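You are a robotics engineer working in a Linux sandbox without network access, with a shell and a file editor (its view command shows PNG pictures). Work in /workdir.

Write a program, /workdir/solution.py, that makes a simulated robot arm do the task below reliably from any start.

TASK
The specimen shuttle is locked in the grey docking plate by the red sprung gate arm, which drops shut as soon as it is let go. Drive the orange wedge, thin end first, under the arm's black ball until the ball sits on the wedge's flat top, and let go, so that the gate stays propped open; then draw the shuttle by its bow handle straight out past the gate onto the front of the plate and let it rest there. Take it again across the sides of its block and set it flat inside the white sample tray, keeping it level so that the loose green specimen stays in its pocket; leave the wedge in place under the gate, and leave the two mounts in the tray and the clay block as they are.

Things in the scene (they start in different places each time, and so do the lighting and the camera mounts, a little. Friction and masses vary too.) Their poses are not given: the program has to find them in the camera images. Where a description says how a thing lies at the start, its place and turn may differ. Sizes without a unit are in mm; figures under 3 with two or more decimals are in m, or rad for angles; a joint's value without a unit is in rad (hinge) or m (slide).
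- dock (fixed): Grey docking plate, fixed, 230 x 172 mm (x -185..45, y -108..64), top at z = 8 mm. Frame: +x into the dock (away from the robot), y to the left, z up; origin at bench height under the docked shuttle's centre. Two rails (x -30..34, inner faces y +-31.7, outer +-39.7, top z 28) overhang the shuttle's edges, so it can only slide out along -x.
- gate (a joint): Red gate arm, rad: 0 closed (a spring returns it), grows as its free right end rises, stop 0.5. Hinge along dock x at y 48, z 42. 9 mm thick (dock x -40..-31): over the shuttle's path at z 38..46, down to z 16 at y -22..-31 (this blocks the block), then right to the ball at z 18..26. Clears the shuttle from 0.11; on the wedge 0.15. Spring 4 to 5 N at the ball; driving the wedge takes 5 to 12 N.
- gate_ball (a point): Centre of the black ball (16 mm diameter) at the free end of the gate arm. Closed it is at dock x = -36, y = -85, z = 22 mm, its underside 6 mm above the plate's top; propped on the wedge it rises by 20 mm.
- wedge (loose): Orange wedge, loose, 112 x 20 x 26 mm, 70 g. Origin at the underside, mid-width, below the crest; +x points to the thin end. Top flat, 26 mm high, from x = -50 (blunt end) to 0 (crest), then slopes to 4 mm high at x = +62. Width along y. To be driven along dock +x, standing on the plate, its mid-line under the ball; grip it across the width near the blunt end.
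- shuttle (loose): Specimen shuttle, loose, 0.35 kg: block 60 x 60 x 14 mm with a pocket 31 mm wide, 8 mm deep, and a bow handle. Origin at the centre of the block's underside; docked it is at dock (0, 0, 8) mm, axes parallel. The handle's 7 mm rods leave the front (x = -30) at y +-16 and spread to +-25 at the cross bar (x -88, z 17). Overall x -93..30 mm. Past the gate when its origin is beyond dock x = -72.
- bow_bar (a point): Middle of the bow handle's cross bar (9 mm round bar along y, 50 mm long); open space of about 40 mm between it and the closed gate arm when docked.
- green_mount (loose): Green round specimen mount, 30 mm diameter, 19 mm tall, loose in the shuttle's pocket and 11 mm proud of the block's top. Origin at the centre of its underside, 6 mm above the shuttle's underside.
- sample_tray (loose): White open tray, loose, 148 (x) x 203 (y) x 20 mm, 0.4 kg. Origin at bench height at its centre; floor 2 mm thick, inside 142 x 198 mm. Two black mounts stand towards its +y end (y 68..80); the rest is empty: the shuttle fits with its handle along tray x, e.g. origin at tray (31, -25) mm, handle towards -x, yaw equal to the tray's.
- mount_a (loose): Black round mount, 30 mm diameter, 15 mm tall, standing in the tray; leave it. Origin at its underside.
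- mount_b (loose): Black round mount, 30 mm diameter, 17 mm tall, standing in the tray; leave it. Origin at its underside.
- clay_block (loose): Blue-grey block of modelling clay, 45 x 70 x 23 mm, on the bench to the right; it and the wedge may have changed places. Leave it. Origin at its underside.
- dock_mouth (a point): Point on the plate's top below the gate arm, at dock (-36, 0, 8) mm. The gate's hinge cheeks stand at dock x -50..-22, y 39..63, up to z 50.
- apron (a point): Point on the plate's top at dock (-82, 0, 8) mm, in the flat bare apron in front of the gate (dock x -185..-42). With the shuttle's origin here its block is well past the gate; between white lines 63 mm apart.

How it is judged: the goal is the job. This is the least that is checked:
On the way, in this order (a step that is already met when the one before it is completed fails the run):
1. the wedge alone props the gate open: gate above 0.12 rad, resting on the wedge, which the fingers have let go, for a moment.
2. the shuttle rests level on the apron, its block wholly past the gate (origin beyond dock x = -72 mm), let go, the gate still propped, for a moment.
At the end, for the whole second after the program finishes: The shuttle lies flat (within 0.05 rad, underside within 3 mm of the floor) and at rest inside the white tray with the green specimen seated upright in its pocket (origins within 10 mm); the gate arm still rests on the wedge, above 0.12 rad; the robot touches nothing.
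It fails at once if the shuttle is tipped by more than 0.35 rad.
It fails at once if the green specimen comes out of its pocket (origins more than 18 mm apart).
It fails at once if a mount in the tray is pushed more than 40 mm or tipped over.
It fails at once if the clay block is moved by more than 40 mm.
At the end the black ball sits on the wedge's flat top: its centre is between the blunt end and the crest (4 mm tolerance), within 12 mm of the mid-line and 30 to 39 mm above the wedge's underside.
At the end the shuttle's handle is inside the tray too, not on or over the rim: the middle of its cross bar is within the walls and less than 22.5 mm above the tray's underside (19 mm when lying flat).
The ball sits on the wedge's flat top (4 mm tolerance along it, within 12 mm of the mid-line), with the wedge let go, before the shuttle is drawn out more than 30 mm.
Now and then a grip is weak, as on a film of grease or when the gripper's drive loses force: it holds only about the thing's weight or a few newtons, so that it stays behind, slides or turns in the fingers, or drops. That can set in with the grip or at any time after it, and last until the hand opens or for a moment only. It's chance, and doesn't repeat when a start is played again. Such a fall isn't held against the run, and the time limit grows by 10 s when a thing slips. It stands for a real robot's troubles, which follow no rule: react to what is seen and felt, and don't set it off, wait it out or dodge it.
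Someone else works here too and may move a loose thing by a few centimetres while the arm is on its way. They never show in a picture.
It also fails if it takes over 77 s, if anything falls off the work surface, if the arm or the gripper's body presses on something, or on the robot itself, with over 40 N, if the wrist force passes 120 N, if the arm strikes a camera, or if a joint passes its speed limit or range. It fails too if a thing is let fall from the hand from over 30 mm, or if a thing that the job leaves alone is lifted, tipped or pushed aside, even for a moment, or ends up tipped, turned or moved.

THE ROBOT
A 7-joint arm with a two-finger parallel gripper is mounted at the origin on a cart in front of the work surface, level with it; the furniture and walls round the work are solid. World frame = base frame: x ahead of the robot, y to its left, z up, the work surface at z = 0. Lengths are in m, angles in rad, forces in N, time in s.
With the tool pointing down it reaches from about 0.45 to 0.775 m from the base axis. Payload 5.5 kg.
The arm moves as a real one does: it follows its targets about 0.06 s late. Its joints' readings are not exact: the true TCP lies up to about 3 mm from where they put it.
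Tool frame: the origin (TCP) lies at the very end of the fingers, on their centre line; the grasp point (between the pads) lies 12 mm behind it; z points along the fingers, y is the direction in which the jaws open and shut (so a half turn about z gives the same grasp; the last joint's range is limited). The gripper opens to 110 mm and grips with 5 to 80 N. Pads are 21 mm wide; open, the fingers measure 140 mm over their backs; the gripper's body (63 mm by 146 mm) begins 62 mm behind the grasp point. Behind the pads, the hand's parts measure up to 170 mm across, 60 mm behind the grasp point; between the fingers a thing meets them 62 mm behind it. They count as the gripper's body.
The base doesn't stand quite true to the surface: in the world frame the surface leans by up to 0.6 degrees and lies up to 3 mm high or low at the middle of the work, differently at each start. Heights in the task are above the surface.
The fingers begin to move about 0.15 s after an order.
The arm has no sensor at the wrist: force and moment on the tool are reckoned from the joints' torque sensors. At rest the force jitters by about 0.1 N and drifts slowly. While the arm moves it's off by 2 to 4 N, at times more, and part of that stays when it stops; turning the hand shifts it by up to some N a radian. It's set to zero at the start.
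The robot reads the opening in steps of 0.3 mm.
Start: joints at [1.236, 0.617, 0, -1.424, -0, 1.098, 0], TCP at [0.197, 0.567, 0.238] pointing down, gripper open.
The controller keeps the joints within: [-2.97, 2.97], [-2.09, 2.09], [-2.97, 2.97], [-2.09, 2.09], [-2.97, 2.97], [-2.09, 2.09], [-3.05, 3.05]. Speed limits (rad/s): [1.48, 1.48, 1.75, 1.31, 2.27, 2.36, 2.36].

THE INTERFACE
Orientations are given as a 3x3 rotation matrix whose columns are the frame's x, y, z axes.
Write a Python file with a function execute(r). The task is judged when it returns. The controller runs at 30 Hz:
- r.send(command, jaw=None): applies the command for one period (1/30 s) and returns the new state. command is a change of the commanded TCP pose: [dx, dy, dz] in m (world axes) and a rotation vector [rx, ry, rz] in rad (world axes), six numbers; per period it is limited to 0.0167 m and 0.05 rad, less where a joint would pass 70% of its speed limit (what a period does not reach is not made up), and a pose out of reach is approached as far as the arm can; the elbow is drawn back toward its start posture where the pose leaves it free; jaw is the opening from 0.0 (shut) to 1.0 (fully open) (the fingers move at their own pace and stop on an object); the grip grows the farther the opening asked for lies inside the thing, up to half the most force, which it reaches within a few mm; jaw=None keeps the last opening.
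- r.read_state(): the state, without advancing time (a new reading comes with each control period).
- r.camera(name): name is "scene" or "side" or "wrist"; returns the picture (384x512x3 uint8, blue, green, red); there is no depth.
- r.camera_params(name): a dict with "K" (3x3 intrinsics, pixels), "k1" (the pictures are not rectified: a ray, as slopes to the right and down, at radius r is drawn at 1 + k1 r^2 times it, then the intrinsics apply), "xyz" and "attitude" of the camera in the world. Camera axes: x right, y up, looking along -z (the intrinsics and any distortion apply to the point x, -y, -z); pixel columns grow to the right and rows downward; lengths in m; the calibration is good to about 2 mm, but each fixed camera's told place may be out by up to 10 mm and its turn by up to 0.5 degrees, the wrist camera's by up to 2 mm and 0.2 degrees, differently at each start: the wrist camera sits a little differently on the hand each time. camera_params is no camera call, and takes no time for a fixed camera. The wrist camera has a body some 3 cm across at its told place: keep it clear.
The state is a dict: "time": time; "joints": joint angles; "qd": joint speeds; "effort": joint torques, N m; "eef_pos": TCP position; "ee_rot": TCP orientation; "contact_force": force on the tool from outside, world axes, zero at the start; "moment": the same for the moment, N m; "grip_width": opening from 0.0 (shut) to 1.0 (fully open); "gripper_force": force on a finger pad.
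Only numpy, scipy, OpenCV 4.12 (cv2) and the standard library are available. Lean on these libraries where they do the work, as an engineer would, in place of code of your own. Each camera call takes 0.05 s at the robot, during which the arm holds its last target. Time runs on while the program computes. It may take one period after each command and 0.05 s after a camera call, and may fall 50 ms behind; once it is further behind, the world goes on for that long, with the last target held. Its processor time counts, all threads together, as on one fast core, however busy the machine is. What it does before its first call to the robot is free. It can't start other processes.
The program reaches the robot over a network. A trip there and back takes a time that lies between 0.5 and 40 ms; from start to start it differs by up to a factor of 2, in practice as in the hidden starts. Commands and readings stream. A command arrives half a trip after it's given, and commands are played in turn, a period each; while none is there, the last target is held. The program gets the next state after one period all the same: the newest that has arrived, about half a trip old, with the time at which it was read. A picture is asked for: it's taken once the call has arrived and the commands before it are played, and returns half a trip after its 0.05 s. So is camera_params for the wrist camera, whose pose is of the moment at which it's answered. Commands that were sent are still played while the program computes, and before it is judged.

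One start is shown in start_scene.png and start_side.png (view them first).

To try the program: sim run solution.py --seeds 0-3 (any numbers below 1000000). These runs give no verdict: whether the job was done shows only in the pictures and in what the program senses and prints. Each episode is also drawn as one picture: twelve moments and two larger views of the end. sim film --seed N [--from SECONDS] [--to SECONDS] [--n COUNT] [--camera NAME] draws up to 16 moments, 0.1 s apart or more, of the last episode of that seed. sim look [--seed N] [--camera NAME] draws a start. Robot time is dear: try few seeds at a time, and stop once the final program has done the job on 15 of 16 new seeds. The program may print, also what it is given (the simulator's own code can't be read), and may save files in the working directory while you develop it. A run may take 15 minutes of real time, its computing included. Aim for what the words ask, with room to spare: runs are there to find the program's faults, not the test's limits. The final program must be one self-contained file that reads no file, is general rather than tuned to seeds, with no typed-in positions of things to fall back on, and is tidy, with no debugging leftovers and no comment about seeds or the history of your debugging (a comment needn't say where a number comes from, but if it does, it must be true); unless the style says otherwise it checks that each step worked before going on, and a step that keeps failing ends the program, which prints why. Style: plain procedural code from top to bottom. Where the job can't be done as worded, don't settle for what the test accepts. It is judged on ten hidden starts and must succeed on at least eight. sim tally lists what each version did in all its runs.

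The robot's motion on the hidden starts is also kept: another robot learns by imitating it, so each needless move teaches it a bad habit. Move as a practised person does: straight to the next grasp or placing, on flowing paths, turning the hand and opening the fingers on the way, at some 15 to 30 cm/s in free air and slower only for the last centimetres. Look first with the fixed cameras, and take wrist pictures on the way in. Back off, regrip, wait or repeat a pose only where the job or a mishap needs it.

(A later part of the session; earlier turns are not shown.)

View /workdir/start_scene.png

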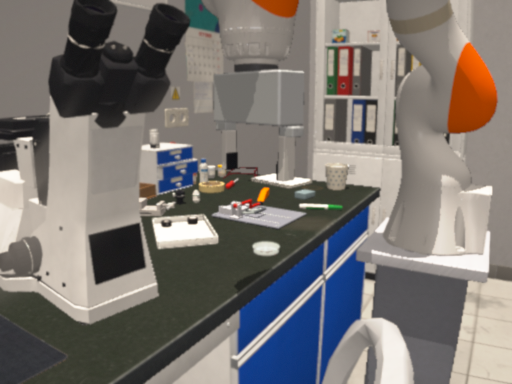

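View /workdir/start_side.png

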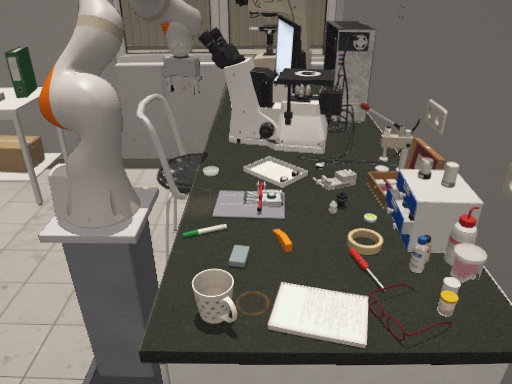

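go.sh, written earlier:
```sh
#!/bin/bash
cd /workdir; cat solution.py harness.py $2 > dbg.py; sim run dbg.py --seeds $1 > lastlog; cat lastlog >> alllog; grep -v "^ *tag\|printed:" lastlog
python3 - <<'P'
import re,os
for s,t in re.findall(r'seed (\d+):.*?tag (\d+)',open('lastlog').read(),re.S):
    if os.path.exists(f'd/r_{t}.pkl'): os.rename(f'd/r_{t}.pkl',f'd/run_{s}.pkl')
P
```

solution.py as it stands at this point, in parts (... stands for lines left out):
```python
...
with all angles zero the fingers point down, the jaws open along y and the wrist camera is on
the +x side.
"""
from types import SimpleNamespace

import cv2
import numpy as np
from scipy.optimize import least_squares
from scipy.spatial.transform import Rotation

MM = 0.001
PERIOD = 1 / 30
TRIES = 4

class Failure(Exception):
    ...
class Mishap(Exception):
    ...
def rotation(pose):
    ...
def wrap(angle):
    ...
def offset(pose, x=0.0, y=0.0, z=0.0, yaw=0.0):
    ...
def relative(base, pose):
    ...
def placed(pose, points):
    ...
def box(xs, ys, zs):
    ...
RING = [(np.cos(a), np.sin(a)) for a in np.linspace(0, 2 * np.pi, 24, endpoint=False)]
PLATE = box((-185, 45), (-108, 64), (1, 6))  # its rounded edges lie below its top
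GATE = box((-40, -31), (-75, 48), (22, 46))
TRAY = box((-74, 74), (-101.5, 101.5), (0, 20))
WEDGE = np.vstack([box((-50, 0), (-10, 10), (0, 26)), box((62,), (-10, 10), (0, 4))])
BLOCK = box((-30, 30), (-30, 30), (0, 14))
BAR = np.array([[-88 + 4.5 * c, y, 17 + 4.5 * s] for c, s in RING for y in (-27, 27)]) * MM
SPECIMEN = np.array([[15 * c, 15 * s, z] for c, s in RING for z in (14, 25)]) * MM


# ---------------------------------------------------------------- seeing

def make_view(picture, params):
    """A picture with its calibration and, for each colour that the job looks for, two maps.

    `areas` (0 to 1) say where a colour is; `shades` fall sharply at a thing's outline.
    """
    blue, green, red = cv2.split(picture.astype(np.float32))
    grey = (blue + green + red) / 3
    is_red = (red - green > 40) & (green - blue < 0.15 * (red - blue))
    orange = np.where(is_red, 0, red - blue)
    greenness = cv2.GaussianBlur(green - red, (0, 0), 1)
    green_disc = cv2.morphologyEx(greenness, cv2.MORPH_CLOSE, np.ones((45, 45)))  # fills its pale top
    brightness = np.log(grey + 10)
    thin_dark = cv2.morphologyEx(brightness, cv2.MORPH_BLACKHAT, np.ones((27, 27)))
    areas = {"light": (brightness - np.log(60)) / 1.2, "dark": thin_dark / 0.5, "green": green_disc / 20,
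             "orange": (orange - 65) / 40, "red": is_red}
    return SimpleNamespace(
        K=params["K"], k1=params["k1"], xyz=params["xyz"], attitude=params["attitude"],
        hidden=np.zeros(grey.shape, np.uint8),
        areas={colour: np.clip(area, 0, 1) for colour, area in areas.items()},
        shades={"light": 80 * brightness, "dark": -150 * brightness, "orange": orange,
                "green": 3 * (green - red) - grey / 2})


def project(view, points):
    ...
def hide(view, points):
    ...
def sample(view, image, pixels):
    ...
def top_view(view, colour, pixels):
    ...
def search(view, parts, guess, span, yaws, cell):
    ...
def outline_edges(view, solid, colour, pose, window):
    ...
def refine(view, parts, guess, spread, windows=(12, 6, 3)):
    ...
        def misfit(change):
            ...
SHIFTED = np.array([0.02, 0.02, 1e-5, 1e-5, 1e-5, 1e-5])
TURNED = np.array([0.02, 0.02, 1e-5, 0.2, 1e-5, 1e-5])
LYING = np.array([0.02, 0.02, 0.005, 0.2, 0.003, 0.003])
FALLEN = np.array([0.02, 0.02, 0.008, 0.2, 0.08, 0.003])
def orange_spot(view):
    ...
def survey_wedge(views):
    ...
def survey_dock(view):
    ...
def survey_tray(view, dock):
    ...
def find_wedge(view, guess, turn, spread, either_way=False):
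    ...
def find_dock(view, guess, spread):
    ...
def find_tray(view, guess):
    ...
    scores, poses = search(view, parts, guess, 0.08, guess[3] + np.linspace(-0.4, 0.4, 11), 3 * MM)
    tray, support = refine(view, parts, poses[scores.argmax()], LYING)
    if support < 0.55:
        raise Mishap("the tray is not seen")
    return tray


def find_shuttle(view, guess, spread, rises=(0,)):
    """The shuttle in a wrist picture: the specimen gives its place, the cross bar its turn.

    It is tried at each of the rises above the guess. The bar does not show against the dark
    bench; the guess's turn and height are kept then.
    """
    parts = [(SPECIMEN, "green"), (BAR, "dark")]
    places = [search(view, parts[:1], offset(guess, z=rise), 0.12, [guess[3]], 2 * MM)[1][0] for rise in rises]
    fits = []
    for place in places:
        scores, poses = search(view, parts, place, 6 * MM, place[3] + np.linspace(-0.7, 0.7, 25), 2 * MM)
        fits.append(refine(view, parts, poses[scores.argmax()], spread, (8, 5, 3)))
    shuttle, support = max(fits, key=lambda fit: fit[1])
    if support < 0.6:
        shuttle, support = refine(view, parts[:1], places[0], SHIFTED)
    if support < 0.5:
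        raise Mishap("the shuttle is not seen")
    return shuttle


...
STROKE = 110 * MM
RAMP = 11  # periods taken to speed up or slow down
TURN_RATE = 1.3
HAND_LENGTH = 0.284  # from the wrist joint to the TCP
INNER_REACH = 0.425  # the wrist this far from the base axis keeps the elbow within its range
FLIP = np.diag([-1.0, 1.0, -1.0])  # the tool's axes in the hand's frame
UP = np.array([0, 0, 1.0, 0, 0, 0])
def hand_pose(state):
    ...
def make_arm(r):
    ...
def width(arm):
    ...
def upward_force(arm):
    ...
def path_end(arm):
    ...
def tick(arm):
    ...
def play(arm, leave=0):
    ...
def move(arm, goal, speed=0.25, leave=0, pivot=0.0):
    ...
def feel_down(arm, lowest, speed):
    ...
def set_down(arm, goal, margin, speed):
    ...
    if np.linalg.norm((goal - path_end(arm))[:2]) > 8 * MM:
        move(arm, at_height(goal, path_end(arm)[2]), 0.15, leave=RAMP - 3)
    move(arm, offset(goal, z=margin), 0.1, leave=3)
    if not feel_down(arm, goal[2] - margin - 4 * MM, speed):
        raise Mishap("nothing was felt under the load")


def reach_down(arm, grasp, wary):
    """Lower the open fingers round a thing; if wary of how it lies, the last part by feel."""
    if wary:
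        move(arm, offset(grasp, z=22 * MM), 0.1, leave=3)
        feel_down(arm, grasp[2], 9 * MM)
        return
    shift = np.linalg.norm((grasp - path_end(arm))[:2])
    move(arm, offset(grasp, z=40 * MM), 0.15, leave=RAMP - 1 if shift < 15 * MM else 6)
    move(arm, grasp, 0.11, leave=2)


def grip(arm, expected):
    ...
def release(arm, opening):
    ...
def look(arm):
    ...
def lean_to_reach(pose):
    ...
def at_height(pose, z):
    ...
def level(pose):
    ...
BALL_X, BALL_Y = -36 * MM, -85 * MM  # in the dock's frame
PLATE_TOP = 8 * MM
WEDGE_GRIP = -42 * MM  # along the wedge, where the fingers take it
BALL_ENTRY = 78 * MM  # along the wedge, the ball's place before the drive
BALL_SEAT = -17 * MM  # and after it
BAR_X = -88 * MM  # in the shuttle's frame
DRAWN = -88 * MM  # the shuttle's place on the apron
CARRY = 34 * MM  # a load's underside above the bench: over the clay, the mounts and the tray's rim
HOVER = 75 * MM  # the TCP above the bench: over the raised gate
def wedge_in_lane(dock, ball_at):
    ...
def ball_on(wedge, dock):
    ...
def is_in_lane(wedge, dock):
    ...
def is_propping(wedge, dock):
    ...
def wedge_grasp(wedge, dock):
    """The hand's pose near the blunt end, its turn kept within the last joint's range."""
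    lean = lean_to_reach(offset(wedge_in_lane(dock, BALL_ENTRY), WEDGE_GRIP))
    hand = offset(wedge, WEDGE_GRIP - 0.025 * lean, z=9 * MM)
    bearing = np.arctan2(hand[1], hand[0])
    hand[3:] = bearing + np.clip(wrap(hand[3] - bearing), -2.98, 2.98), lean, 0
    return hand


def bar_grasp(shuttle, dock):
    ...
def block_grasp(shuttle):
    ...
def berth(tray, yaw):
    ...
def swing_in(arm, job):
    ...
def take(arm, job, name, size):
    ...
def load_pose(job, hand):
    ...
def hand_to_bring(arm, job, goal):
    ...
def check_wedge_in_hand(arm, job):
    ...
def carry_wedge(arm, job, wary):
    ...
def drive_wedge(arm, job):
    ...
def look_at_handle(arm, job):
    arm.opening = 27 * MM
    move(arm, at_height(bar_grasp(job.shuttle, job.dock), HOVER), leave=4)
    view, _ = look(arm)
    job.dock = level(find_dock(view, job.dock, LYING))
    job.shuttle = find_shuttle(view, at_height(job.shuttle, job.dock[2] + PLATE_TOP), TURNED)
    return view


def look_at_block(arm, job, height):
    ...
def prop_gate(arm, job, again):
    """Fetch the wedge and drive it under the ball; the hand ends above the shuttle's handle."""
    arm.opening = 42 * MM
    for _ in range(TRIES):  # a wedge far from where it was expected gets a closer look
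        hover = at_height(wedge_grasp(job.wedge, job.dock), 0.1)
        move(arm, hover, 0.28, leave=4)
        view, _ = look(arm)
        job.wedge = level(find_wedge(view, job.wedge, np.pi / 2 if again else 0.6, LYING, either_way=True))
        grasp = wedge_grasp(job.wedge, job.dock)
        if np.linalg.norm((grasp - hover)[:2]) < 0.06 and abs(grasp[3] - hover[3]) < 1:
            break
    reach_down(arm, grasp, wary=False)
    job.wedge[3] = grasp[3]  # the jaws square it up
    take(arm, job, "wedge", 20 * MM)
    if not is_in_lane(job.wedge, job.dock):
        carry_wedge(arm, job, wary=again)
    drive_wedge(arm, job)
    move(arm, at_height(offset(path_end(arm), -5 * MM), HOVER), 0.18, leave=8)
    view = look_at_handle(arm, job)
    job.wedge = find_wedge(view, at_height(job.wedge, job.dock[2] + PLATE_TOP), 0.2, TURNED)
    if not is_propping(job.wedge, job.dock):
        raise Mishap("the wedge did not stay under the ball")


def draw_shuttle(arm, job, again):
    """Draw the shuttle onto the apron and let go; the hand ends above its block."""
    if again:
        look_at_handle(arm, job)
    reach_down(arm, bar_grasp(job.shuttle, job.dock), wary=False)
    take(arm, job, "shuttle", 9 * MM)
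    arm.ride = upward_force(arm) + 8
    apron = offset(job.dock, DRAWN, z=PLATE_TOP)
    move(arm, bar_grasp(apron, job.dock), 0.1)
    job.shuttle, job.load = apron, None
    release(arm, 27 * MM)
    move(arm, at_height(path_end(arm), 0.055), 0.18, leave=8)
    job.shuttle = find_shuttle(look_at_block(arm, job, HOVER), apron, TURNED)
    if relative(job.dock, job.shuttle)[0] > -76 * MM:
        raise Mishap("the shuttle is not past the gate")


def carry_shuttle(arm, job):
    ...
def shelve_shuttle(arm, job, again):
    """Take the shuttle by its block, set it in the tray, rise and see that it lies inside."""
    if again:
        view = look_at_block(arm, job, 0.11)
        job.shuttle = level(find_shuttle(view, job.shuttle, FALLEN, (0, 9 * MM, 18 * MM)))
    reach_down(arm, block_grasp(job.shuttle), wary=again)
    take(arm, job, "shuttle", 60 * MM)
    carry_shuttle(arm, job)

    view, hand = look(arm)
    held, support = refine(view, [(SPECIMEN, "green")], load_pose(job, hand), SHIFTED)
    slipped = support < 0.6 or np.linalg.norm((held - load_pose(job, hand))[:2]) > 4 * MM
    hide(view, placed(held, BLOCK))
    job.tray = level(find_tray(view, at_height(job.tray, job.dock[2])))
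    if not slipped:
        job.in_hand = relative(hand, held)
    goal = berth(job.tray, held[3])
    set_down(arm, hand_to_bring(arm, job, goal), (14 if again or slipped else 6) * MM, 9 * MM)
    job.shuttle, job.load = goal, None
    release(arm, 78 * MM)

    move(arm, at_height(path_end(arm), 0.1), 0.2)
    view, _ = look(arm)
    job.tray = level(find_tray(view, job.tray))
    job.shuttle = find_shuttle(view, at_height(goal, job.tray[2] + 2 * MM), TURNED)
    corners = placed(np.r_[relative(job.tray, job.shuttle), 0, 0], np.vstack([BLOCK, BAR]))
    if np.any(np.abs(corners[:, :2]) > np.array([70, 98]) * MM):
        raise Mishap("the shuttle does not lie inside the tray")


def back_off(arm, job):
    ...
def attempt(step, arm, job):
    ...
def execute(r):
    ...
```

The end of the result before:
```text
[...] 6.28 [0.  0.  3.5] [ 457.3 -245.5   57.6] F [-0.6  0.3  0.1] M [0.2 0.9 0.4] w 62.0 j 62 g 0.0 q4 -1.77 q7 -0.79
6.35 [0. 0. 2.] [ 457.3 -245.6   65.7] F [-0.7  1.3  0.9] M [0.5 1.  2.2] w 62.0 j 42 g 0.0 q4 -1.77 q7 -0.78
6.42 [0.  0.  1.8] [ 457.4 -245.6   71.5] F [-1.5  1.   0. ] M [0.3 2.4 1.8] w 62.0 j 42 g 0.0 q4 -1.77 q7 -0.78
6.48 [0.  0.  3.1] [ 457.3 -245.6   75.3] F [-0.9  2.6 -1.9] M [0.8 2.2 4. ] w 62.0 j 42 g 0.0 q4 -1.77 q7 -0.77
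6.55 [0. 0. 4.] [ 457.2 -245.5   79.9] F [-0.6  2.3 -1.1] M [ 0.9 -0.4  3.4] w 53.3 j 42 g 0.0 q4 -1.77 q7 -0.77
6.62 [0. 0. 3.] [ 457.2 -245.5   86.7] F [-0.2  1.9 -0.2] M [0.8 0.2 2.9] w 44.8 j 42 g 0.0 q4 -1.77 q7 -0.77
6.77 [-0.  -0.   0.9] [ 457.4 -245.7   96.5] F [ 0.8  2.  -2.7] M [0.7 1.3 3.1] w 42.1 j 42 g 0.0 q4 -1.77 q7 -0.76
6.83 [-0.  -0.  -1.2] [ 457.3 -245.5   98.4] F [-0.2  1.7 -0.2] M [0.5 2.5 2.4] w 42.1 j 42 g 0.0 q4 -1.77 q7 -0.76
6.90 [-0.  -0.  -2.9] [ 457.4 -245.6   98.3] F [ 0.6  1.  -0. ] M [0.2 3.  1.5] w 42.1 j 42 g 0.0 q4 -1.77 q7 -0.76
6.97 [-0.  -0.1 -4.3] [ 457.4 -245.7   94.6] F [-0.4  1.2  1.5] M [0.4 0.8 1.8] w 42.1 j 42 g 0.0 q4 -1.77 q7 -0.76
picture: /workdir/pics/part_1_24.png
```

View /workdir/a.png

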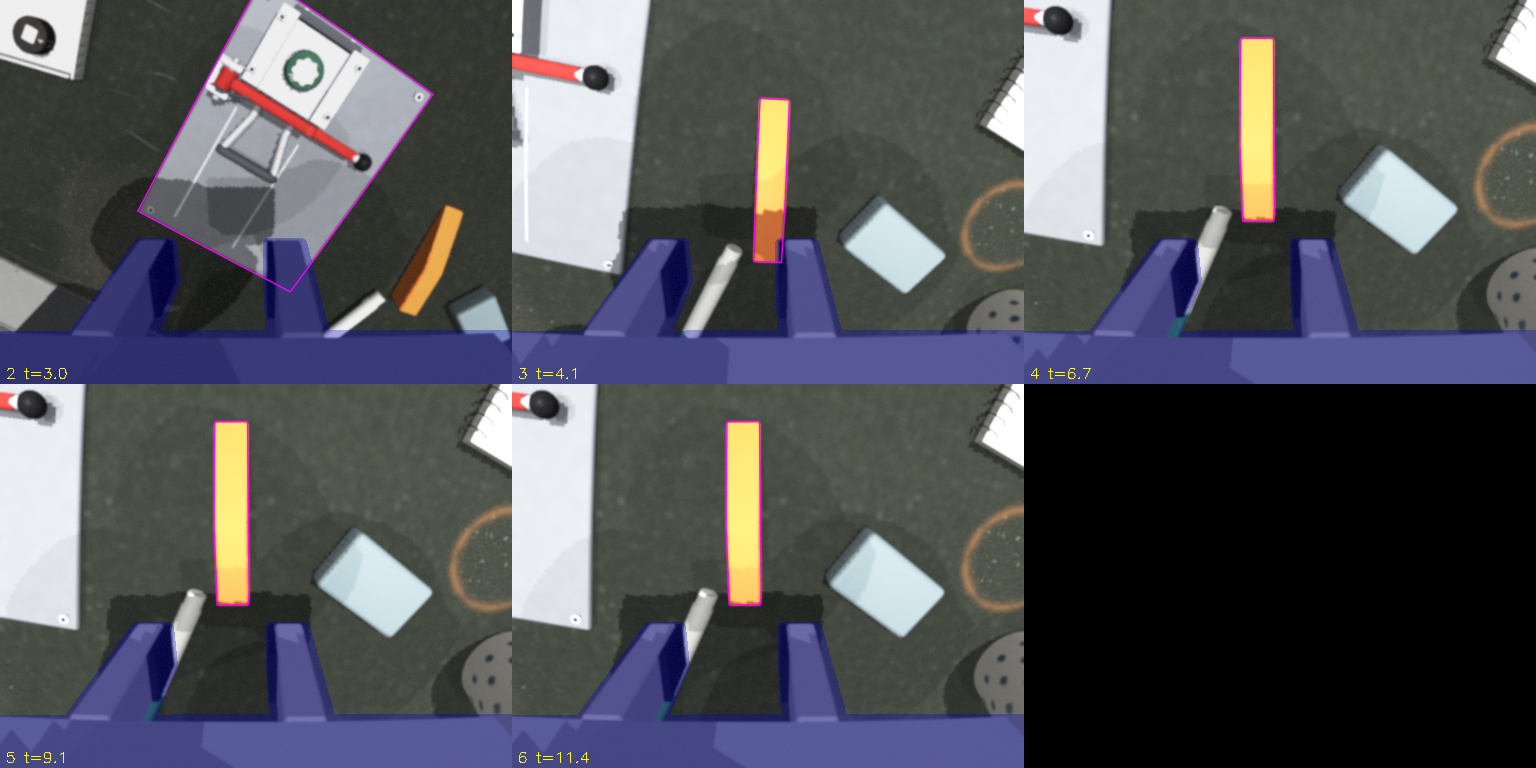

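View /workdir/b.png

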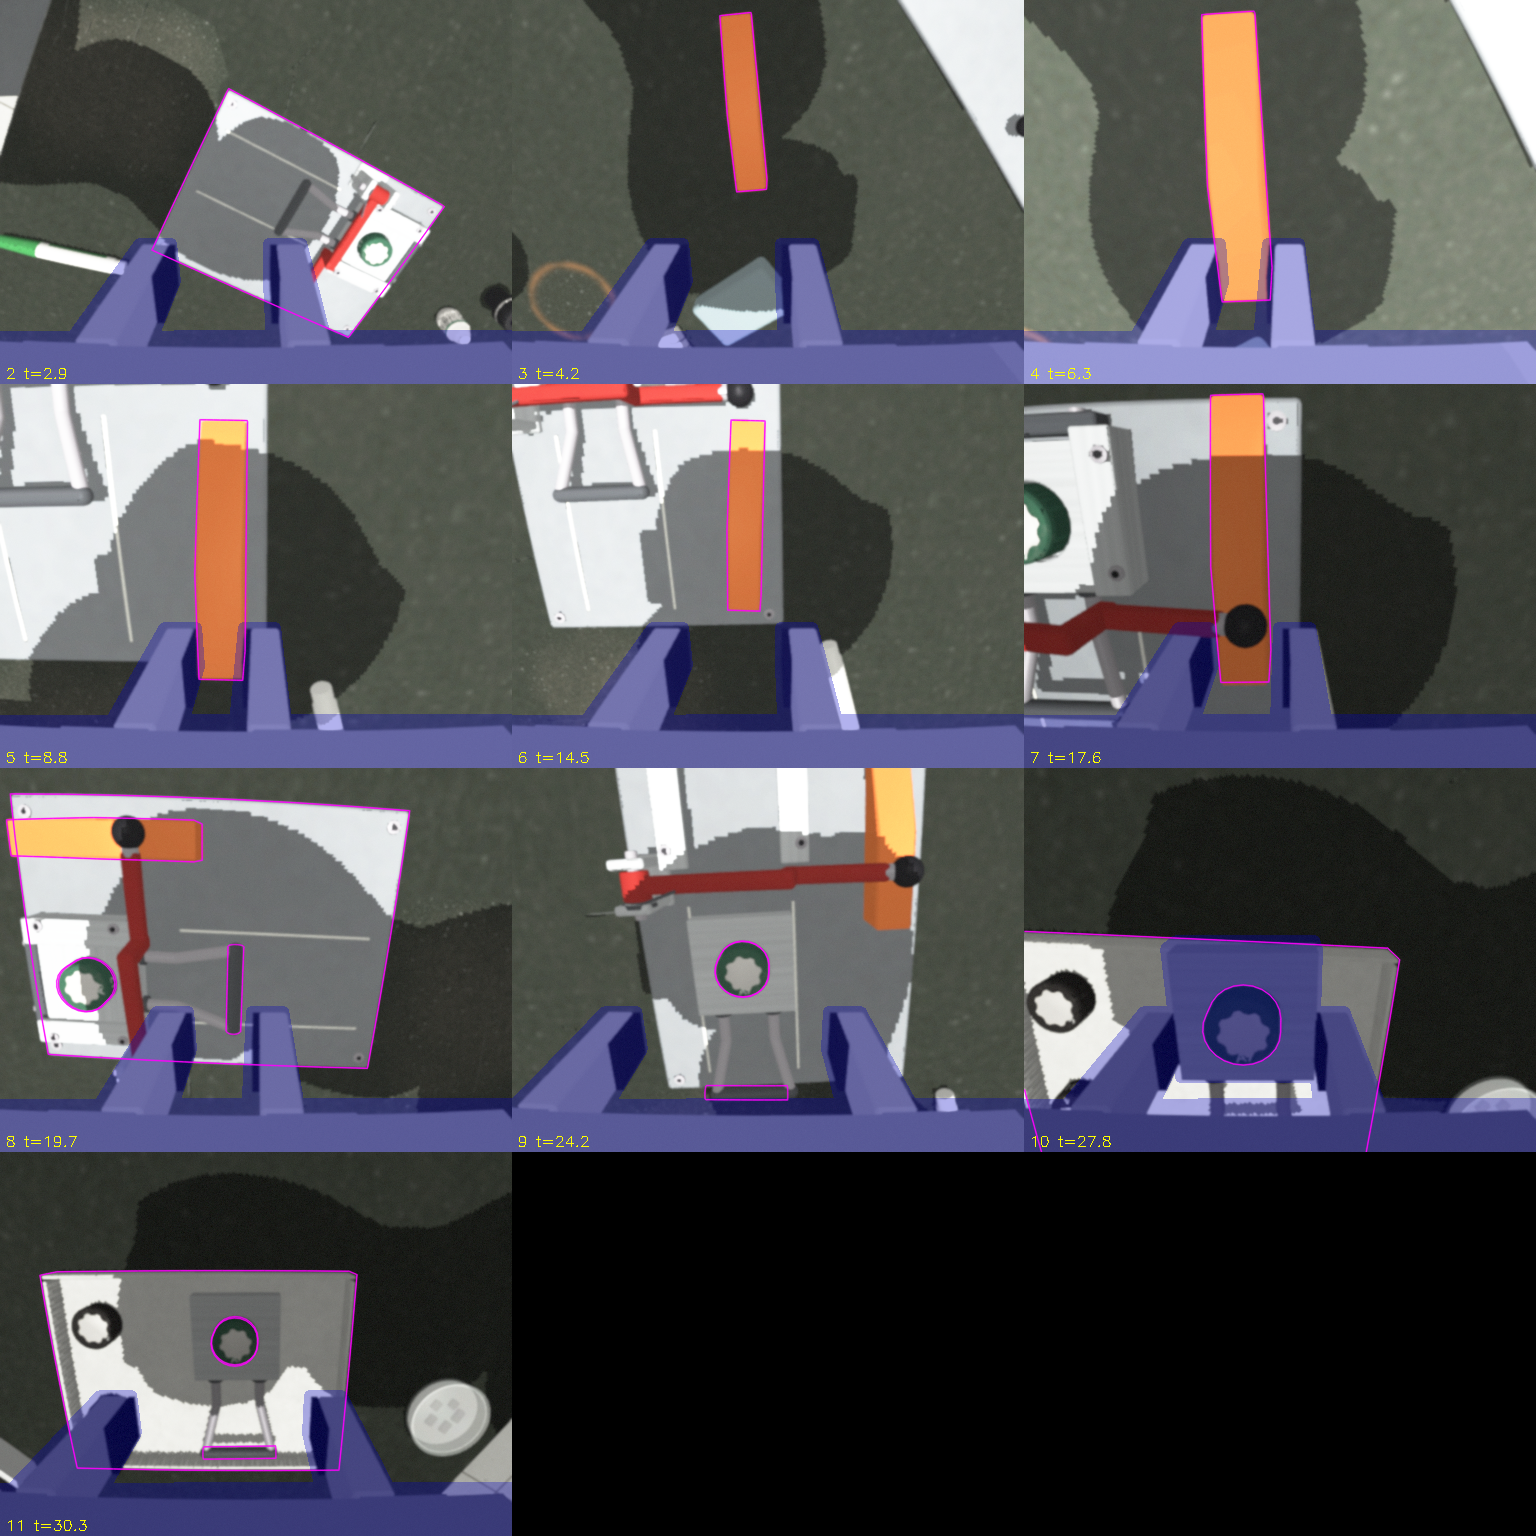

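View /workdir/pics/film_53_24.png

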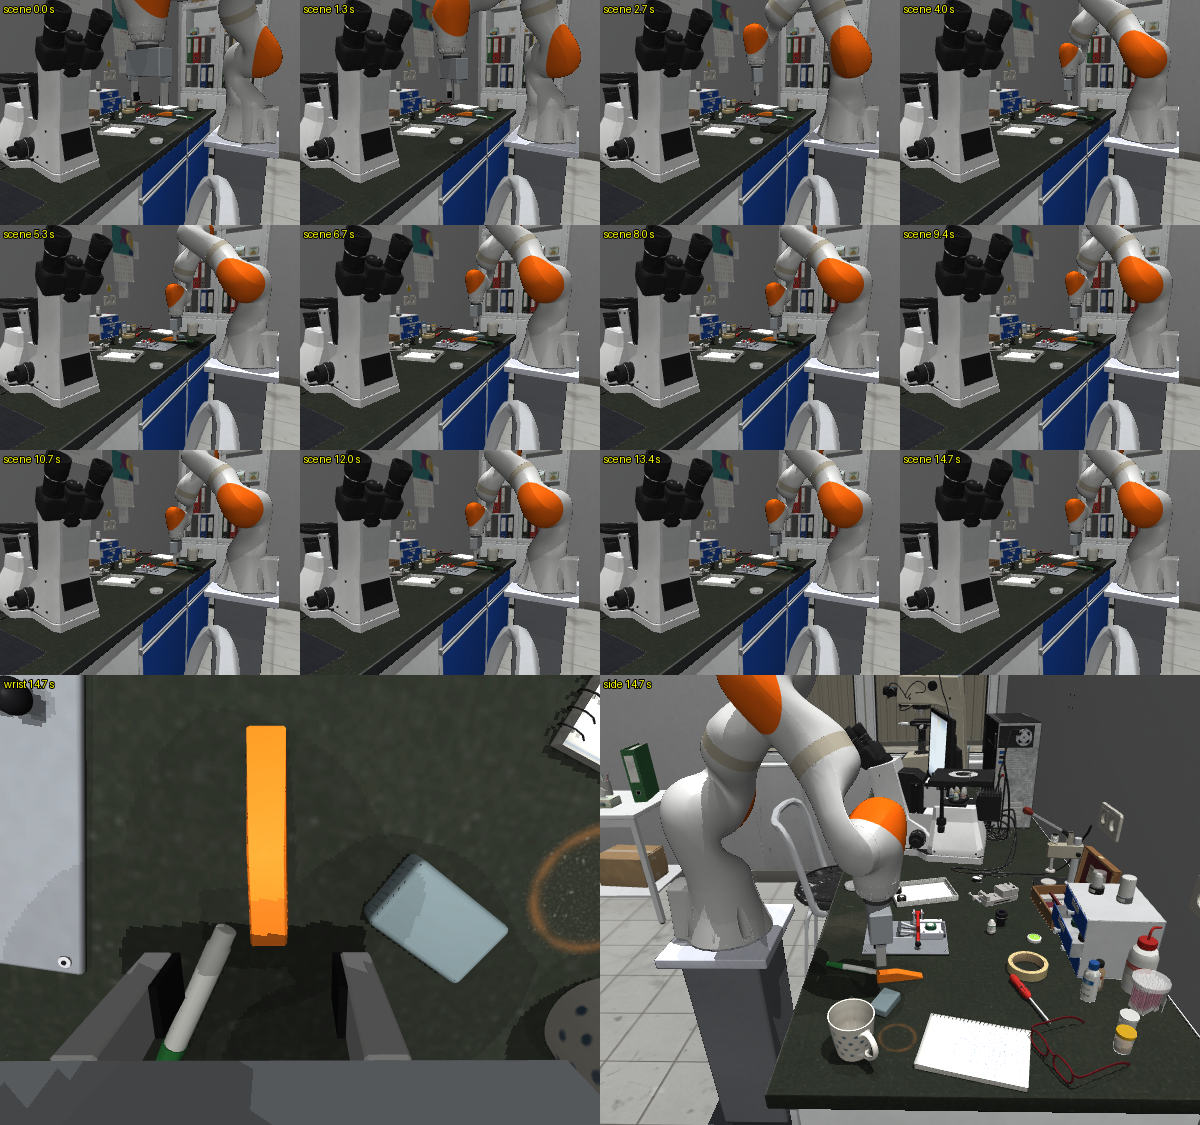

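```bash
cd /workdir; cat > t7.py <<'E'
import sys,pickle,cv2,numpy as np,solution as S
np.set_printoptions(precision=2,suppress=True,linewidth=220)
cases=[]
for sd in (1,2,3,4,7,14,20,21,22,23,25,26,27):
    L=pickle.load(open(f'd/run_{sd}.pkl','rb')); F=[f for f in L['fits'] if len(f[2])==2]
    cases.append([(L['pics'][f[0]][:2],f[1],f[4]) for f in (F[0],F[1],F[-1])])
def bar(r,h,cap):
    if not cap: return np.array([[-88+r*c,y,17+r*s] for c,s in S.RING for y in(-h,h)])*S.MM
    return np.array([[-88+r*c*np.cos(a),sg*(h+r*np.sin(a)),17+r*s*np.cos(a)] for c,s in S.RING[::2] for sg in(-1,1) for a in (0,.6,1.2)])*S.MM
for name,sh in (('log',lambda g:-150*np.log(g+10)),('lin',lambda g:-2*g)):
  for r,h,cap in ((4.5,27,0),(4.5,25,1),(4.,25,1)):
    out=[]
    for c in cases:
        row=[]
        for pic,hid,pose in c:
            v=S.make_view(*pic); v.hidden=hid; v.shades['dark']=sh(pic[0].astype('f4').mean(2))
            P=[(S.SPECIMEN,'green'),(bar(r,h,cap),'dark')]
            row+=[S.refine(v,P,pose,S.TURNED,(8,5,3))[1],(S.refine(v,P,pose,S.FALLEN,(8,5,3))[0][2]-pose[2])*1e3]
        out.append(row)
    out=np.array(out); print(name,r,h,cap,'min',out.min(0),'med',np.median(out,0),'max',out.max(0))
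E
python3 t7.py
```

```text
log 4.5 27 0 min [  0.17  -4.2    0.28  -4.15   0.41 -14.29] med [ 0.49 -2.72  0.41 -1.69  0.59  4.19] max [ 0.67 -1.55  0.51  0.89  0.66  6.12]
log 4.5 25 1 min [  0.21  -3.74   0.29  -4.34   0.36 -15.24] med [ 0.5  -2.59  0.41 -2.59  0.58  2.07] max [ 0.68 -1.59  0.48  0.56  0.77  3.77]
log 4.0 25 1 min [  0.22  -3.6    0.23  -4.36   0.44 -18.79] med [ 0.49 -2.68  0.41 -2.61  0.55 -2.4 ] max [ 0.61 -1.66  0.51  0.04  0.71 -0.29]
lin 4.5 27 0 min [  0.21  -3.68   0.31  -3.99   0.36 -15.93] med [ 0.49 -2.2   0.45 -2.24  0.62  1.67] max [ 0.68 -1.58  0.51  1.1   0.68  3.77]
lin 4.5 25 1 min [  0.23  -3.74   0.3   -4.22   0.5  -16.36] med [ 0.49 -2.48  0.44 -2.46  0.57  0.1 ] max [ 0.68 -1.57  0.5   0.4   0.76  1.9 ]
lin 4.0 25 1 min [  0.28  -3.63   0.26  -4.26   0.44 -19.76] med [ 0.49 -2.64  0.42 -2.68  0.55 -4.51] max [ 0.58 -1.6   0.52 -0.01  0.66 -2.34]
```

```bash
cd /workdir; cat > t8.py <<'E'
import sys,pickle,cv2,numpy as np,solution as S,viz
np.set_printoptions(precision=1,suppress=True,linewidth=220)
T=[]
for sd in (3,14,20,21,22,23,25,26,27):
    L=pickle.load(open(f'd/run_{sd}.pkl','rb')); F=[f for f in L['fits'] if len(f[2])==2]
    m,hid,parts,g,pose,sup=F[0]; v=S.make_view(*L['pics'][m][:2]); 
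    dock=[f for f in L['fits'] if f[0]==m][0][4]
    T.append(viz.draw(S,L['pics'][m][0],v,[(S.SPECIMEN,pose),(S.BAR,pose)],2)[300:600,60:560]); v.hidden=hid
    a=S.refine(v,parts[:1],pose,S.SHIFTED); b=S.refine(v,parts[1:],pose,S.SHIFTED)
    lg=L['log']; ev=[(round(y[1]*110),lg[min(i+5,len(lg)-1)][2]['eef_pos'][2]*1e3) for i,(x,y) in enumerate(zip(lg,lg[1:])) if x[1]!=y[1]]
    z=lambda j:[e[1] for e in ev if e[0]==j][-1]
    trays=[f[4][2]*1e3 for f in L['fits'][2:] if f[2][0][0].shape==(8,3) and f[2][0][0][0,0]>-.1]
    w=[f[4][2]*1e3 for f in L['fits'] if f[2][0][1]=='orange']
    print(sd,'green',S.relative(dock,a[0])[:2]*1e3,'%.2f'%a[1],'bar',S.relative(dock,b[0])[:2]*1e3,'%.2f'%b[1],'dockz %.1f wedge0 %.1f'%(dock[2]*1e3,w[0]),'tray',np.array(trays),'h %.1f'%(z(78)-.5-trays[-1]-2),'wedge rise %.1f'%(z(36)-z(16)))
cv2.imwrite('a.png',viz.grid(T,3))
E
python3 t8.py
```

View /workdir/a.png

```text
3 green [-2.2 -1.3] 0.86 bar [-1.  -1.1] 0.82 dockz -1.0 wedge0 -3.3 tray [-3.  -0.9] h 4.7 wedge rise 0.8
14 green [-1.7 -1.1] 0.87 bar [-0.2 -0.8] 0.77 dockz 1.4 wedge0 2.5 tray [-0.9 -0.8] h 5.4 wedge rise 8.2
20 green [-1.9 -1.2] 0.89 bar [-0.2 -0.8] 0.76 dockz 2.5 wedge0 3.9 tray [-0.8 -0.6] h 5.5 wedge rise 7.3
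21 green [-1.2 -0.7] 0.84 bar [ 0.3 -0.8] 0.75 dockz 1.1 wedge0 4.1 tray [-2.3 -1.8] h 4.4 wedge rise 8.5
22 green [-1.9 -0.8] 0.80 bar [ 0.  -0.3] 0.80 dockz -1.8 wedge0 0.3 tray [-4.7 -4.3] h 5.0 wedge rise 8.3
23 green [-1.6 -0.7] 0.83 bar [-0.2 -0.4] 0.77 dockz 4.3 wedge0 6.1 tray [1.7 1.7] h 5.1 wedge rise 7.5
25 green [-1.6 -1.5] 0.91 bar [ 0.6 -2.4] 0.17 dockz 0.4 wedge0 2.6 tray [-1.3 -1. ] h 4.4 wedge rise 8.6
26 green [-1.4 -1.1] 0.92 bar [ 0.1 -0.6] 0.84 dockz -1.8 wedge0 3.6 tray [-3.1 -3.7] h 5.0 wedge rise 7.1
27 green [-1.1 -0.9] 0.88 bar [-0.2 -1.2] 0.71 dockz 1.8 wedge0 0.1 tray [2.5 2.5] h 4.4 wedge rise 9.4
```

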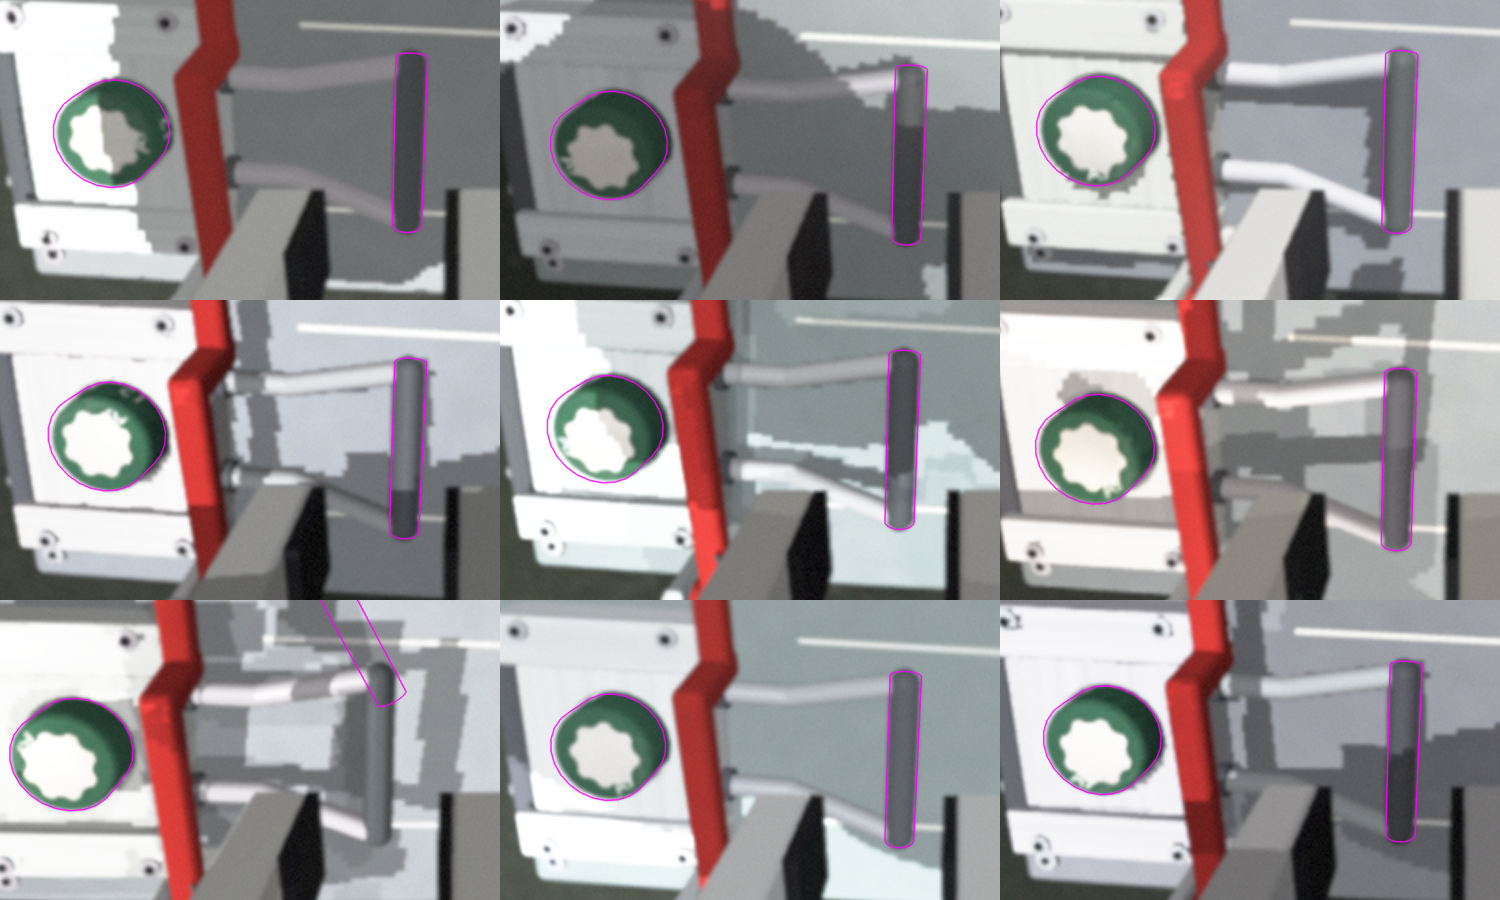

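```bash
cd /workdir; python3 - <<'E'
s=open('solution.py').read()
def rep(a,b):
    global s
    assert s.count(a)==1,(s.count(a),a); s=s.replace(a,b)
def between(a,b,new):
    global s
    i=s.index(a); j=s.index(b,i); s=s[:i]+new+s[j:]
rep("for z in (14, 25)]) * MM","for z in (12, 22.5)]) * MM  # rounded at the top")
rep('"dark": -150 * brightness','"dark": -2 * grey')
between("def find_shuttle","# ------",'''def find_shuttle(view, guess, turn, spread, rises=(0,)):
    """The shuttle in a wrist picture: the specimen gives its place, the cross bar its turn.

    It is tried at each of the rises above the guess. The bar does not show against the dark
    bench; the guess's turn and height are kept then.
    """
    parts = [(SPECIMEN, "green"), (BAR, "dark")]
    yaws = guess[3] + np.arange(-turn, turn + 0.01, 0.05)
    places = [search(view, parts[:1], offset(guess, z=rise), 0.12, [guess[3]], 2 * MM)[1][0] for rise in rises]
    fits = []
    for place in places:
        scores, poses = search(view, parts, place, 6 * MM, yaws, 2 * MM)
        peaks = np.flatnonzero(scores == maximum_filter1d(scores, 5))
        for peak in peaks[np.argsort(-scores[peaks])][:3]:  # a shadow can outscore the bar
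            fits.append(refine(view, parts, poses[peak], spread, (8, 5, 3)))
    shuttle, support = max(fits, key=lambda fit: fit[1])
    if support < 0.55:
        shuttle, support = refine(view, parts[:1], places[0], SHIFTED)
    if support < 0.5:
        raise Mishap("the shuttle is not seen")
    return shuttle


''')
rep("from scipy.optimize","from scipy.ndimage import maximum_filter1d\nfrom scipy.optimize")
rep("job.dock[2] + PLATE_TOP), TURNED)\n    return view","job.dock[2] + PLATE_TOP), 0.2, TURNED)\n    return view")
rep("apron, TURNED)","apron, 0.2, TURNED)")
rep("job.shuttle, FALLEN,","job.shuttle, 0.7, FALLEN,")
rep("job.tray[2] + 2 * MM), TURNED)","job.tray[2] + 2 * MM), 0.2, TURNED)")
rep("hand = offset(wedge, WEDGE_GRIP - 0.025 * lean, z=9 * MM)","hand = offset(wedge, WEDGE_GRIP - 0.02 * lean, z=15 * MM)  # high enough to miss a pen beside it")
between("def reach_down","def grip",'''def reach_down(arm, grasp, by_feel=0.0):
    """Lower the open fingers round a thing; the last `by_feel` of the way ends at a touch."""
    shift = np.linalg.norm((grasp - path_end(arm))[:2])
    move(arm, offset(grasp, z=35 * MM), 0.15, leave=RAMP - 1 if shift < 15 * MM else 6)
    move(arm, offset(grasp, z=by_feel), 0.11, leave=2)
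    if by_feel:
        feel_down(arm, grasp[2] + 0.3 * MM, 9 * MM)


''')
rep("reach_down(arm, grasp, wary=False)","reach_down(arm, grasp, by_feel=again * 7 * MM)")
rep("bar_grasp(job.shuttle, job.dock), wary=False)","bar_grasp(job.shuttle, job.dock))")
rep("block_grasp(job.shuttle), wary=again)","block_grasp(job.shuttle), by_feel=again * 18 * MM)")
open('solution.py','w').write(s)
E
sed -i 's/for r,h,cap in .*/for r,h,cap in ((4.5,27,0),(4.5,25,1)):/' t7.py; python3 t7.py | grep lin
cat > f_wedge.py <<'E'
_F=dict(n=0,k=0)
def _fault(s,jaw):
    # let the wedge go in mid carry, once
    if jaw is not None and abs(jaw*110-16)<.1 and s.r.read_state()['eef_pos'][2]>.04: _F['n']+=1
    if 18<=_F['n'] and _F['k']<4: _F['k']+=1; return 21.5/110
    return jaw
E
cat > f_sh.py <<'E'
_F=dict(n=0,k=0)
def _fault(s,jaw):
    # let the shuttle go in mid carry, once
    if jaw is not None and abs(jaw*110-56)<.1 and s.r.read_state()['eef_pos'][2]>.033: _F['n']+=1
    if _AT<=_F['n'] and _F['k']<4: _F['k']+=1; return 61/110
    return jaw
E
./go.sh 24; ./go.sh 21-22 f_wedge.py; (echo _AT=10; cat f_sh.py) > f1.py; ./go.sh 23 f1.py; (echo _AT=22; cat f_sh.py) > f1.py; ./go.sh 25-26 f1.py
```

```text
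lin 4.5 27 0 min [  0.23  -1.42   0.3   -2.52   0.37 -14.27] med [ 0.77 -0.02  0.42 -0.67  0.66  4.1 ] max [0.83 0.8  0.49 2.78 0.71 6.27]
lin 4.5 25 1 min [  0.26  -1.46   0.25  -2.57   0.59 -14.76] med [ 0.81 -0.18  0.43 -0.82  0.83  2.13] max [0.88 0.77 0.56 2.23 0.9  3.93]
seed 24: ran (30.52 s, 0.59 s of it while the program computed)
  peaks (forces smoothed over 0.04 s; joint_speed as a share of its limit): {'wrist_N': 21.02, 'joint_speed': 0.49}; upsets: ['wedge was moved 35 mm at 2.9 s']
    shelve_shuttle: the fingers lost their hold.
    Done: the gate is propped and the shuttle lies in the tray.
seed 24 drawn, picture: /workdir/pics/film_54_24.png
1 run
seed 21: ran (37.61 s, 0.61 s of it while the program computed)
  peaks (forces smoothed over 0.04 s; joint_speed as a share of its limit): {'wrist_N': 22.55, 'joint_speed': 0.52}
    prop_gate: the fingers lost their hold.
    shelve_shuttle: the fingers lost their hold.
    Done: the gate is propped and the shuttle lies in the tray.
seed 22: ran (12.54 s, 0.19 s of it while the program computed)
  peaks (forces smoothed over 0.04 s; joint_speed as a share of its limit): {'wrist_N': 4.6, 'joint_speed': 0.49}
    prop_gate: the fingers lost their hold.
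    prop_gate: the wedge is not seen standing upright.
    prop_gate: the wedge is not seen standing upright.
    prop_gate: the wedge is not seen standing upright.
    Stopped: prop_gate failed 4 times.
seed 21 drawn, picture: /workdir/pics/film_56_21.png
seed 22 drawn, picture: /workdir/pics/film_56_22.png
2 run
seed 23: ran (29.81 s, 0.61 s of it while the program computed)
  peaks (forces smoothed over 0.04 s; joint_speed as a share of its limit): {'wrist_N': 18.65, 'joint_speed': 0.48}; upsets: ['wedge was moved 27 mm at 2.9 s']
    shelve_shuttle: the fingers lost their hold.
    Done: the gate is propped and the shuttle lies in the tray.
seed 23 drawn, picture: /workdir/pics/film_57_23.png
1 run
seed 25: ran (51.98 s, 1.09 s of it while the program computed)
  peaks (forces smoothed over 0.04 s; joint_speed as a share of its limit): {'wrist_N': 22.17, 'joint_speed': 0.51}
    shelve_shuttle: the fingers lost their hold.
    shelve_shuttle: the tray is not seen.
    shelve_shuttle: the tray is not seen.
    shelve_shuttle: the tray is not seen.
    Stopped: shelve_shuttle failed 4 times.
seed 26: ran (33.22 s, 0.54 s of it while the program computed)
  peaks (forces smoothed over 0.04 s; joint_speed as a share of its limit): {'wrist_N': 47.5, 'joint_speed': 0.57}
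    shelve_shuttle: the fingers lost their hold.
    shelve_shuttle: the fingers lost their hold.
    Stopped: the hand ran into something.
seed 25 drawn, picture: /workdir/pics/film_59_25.png
seed 26 drawn, picture: /workdir/pics/film_59_26.png
2 run
```

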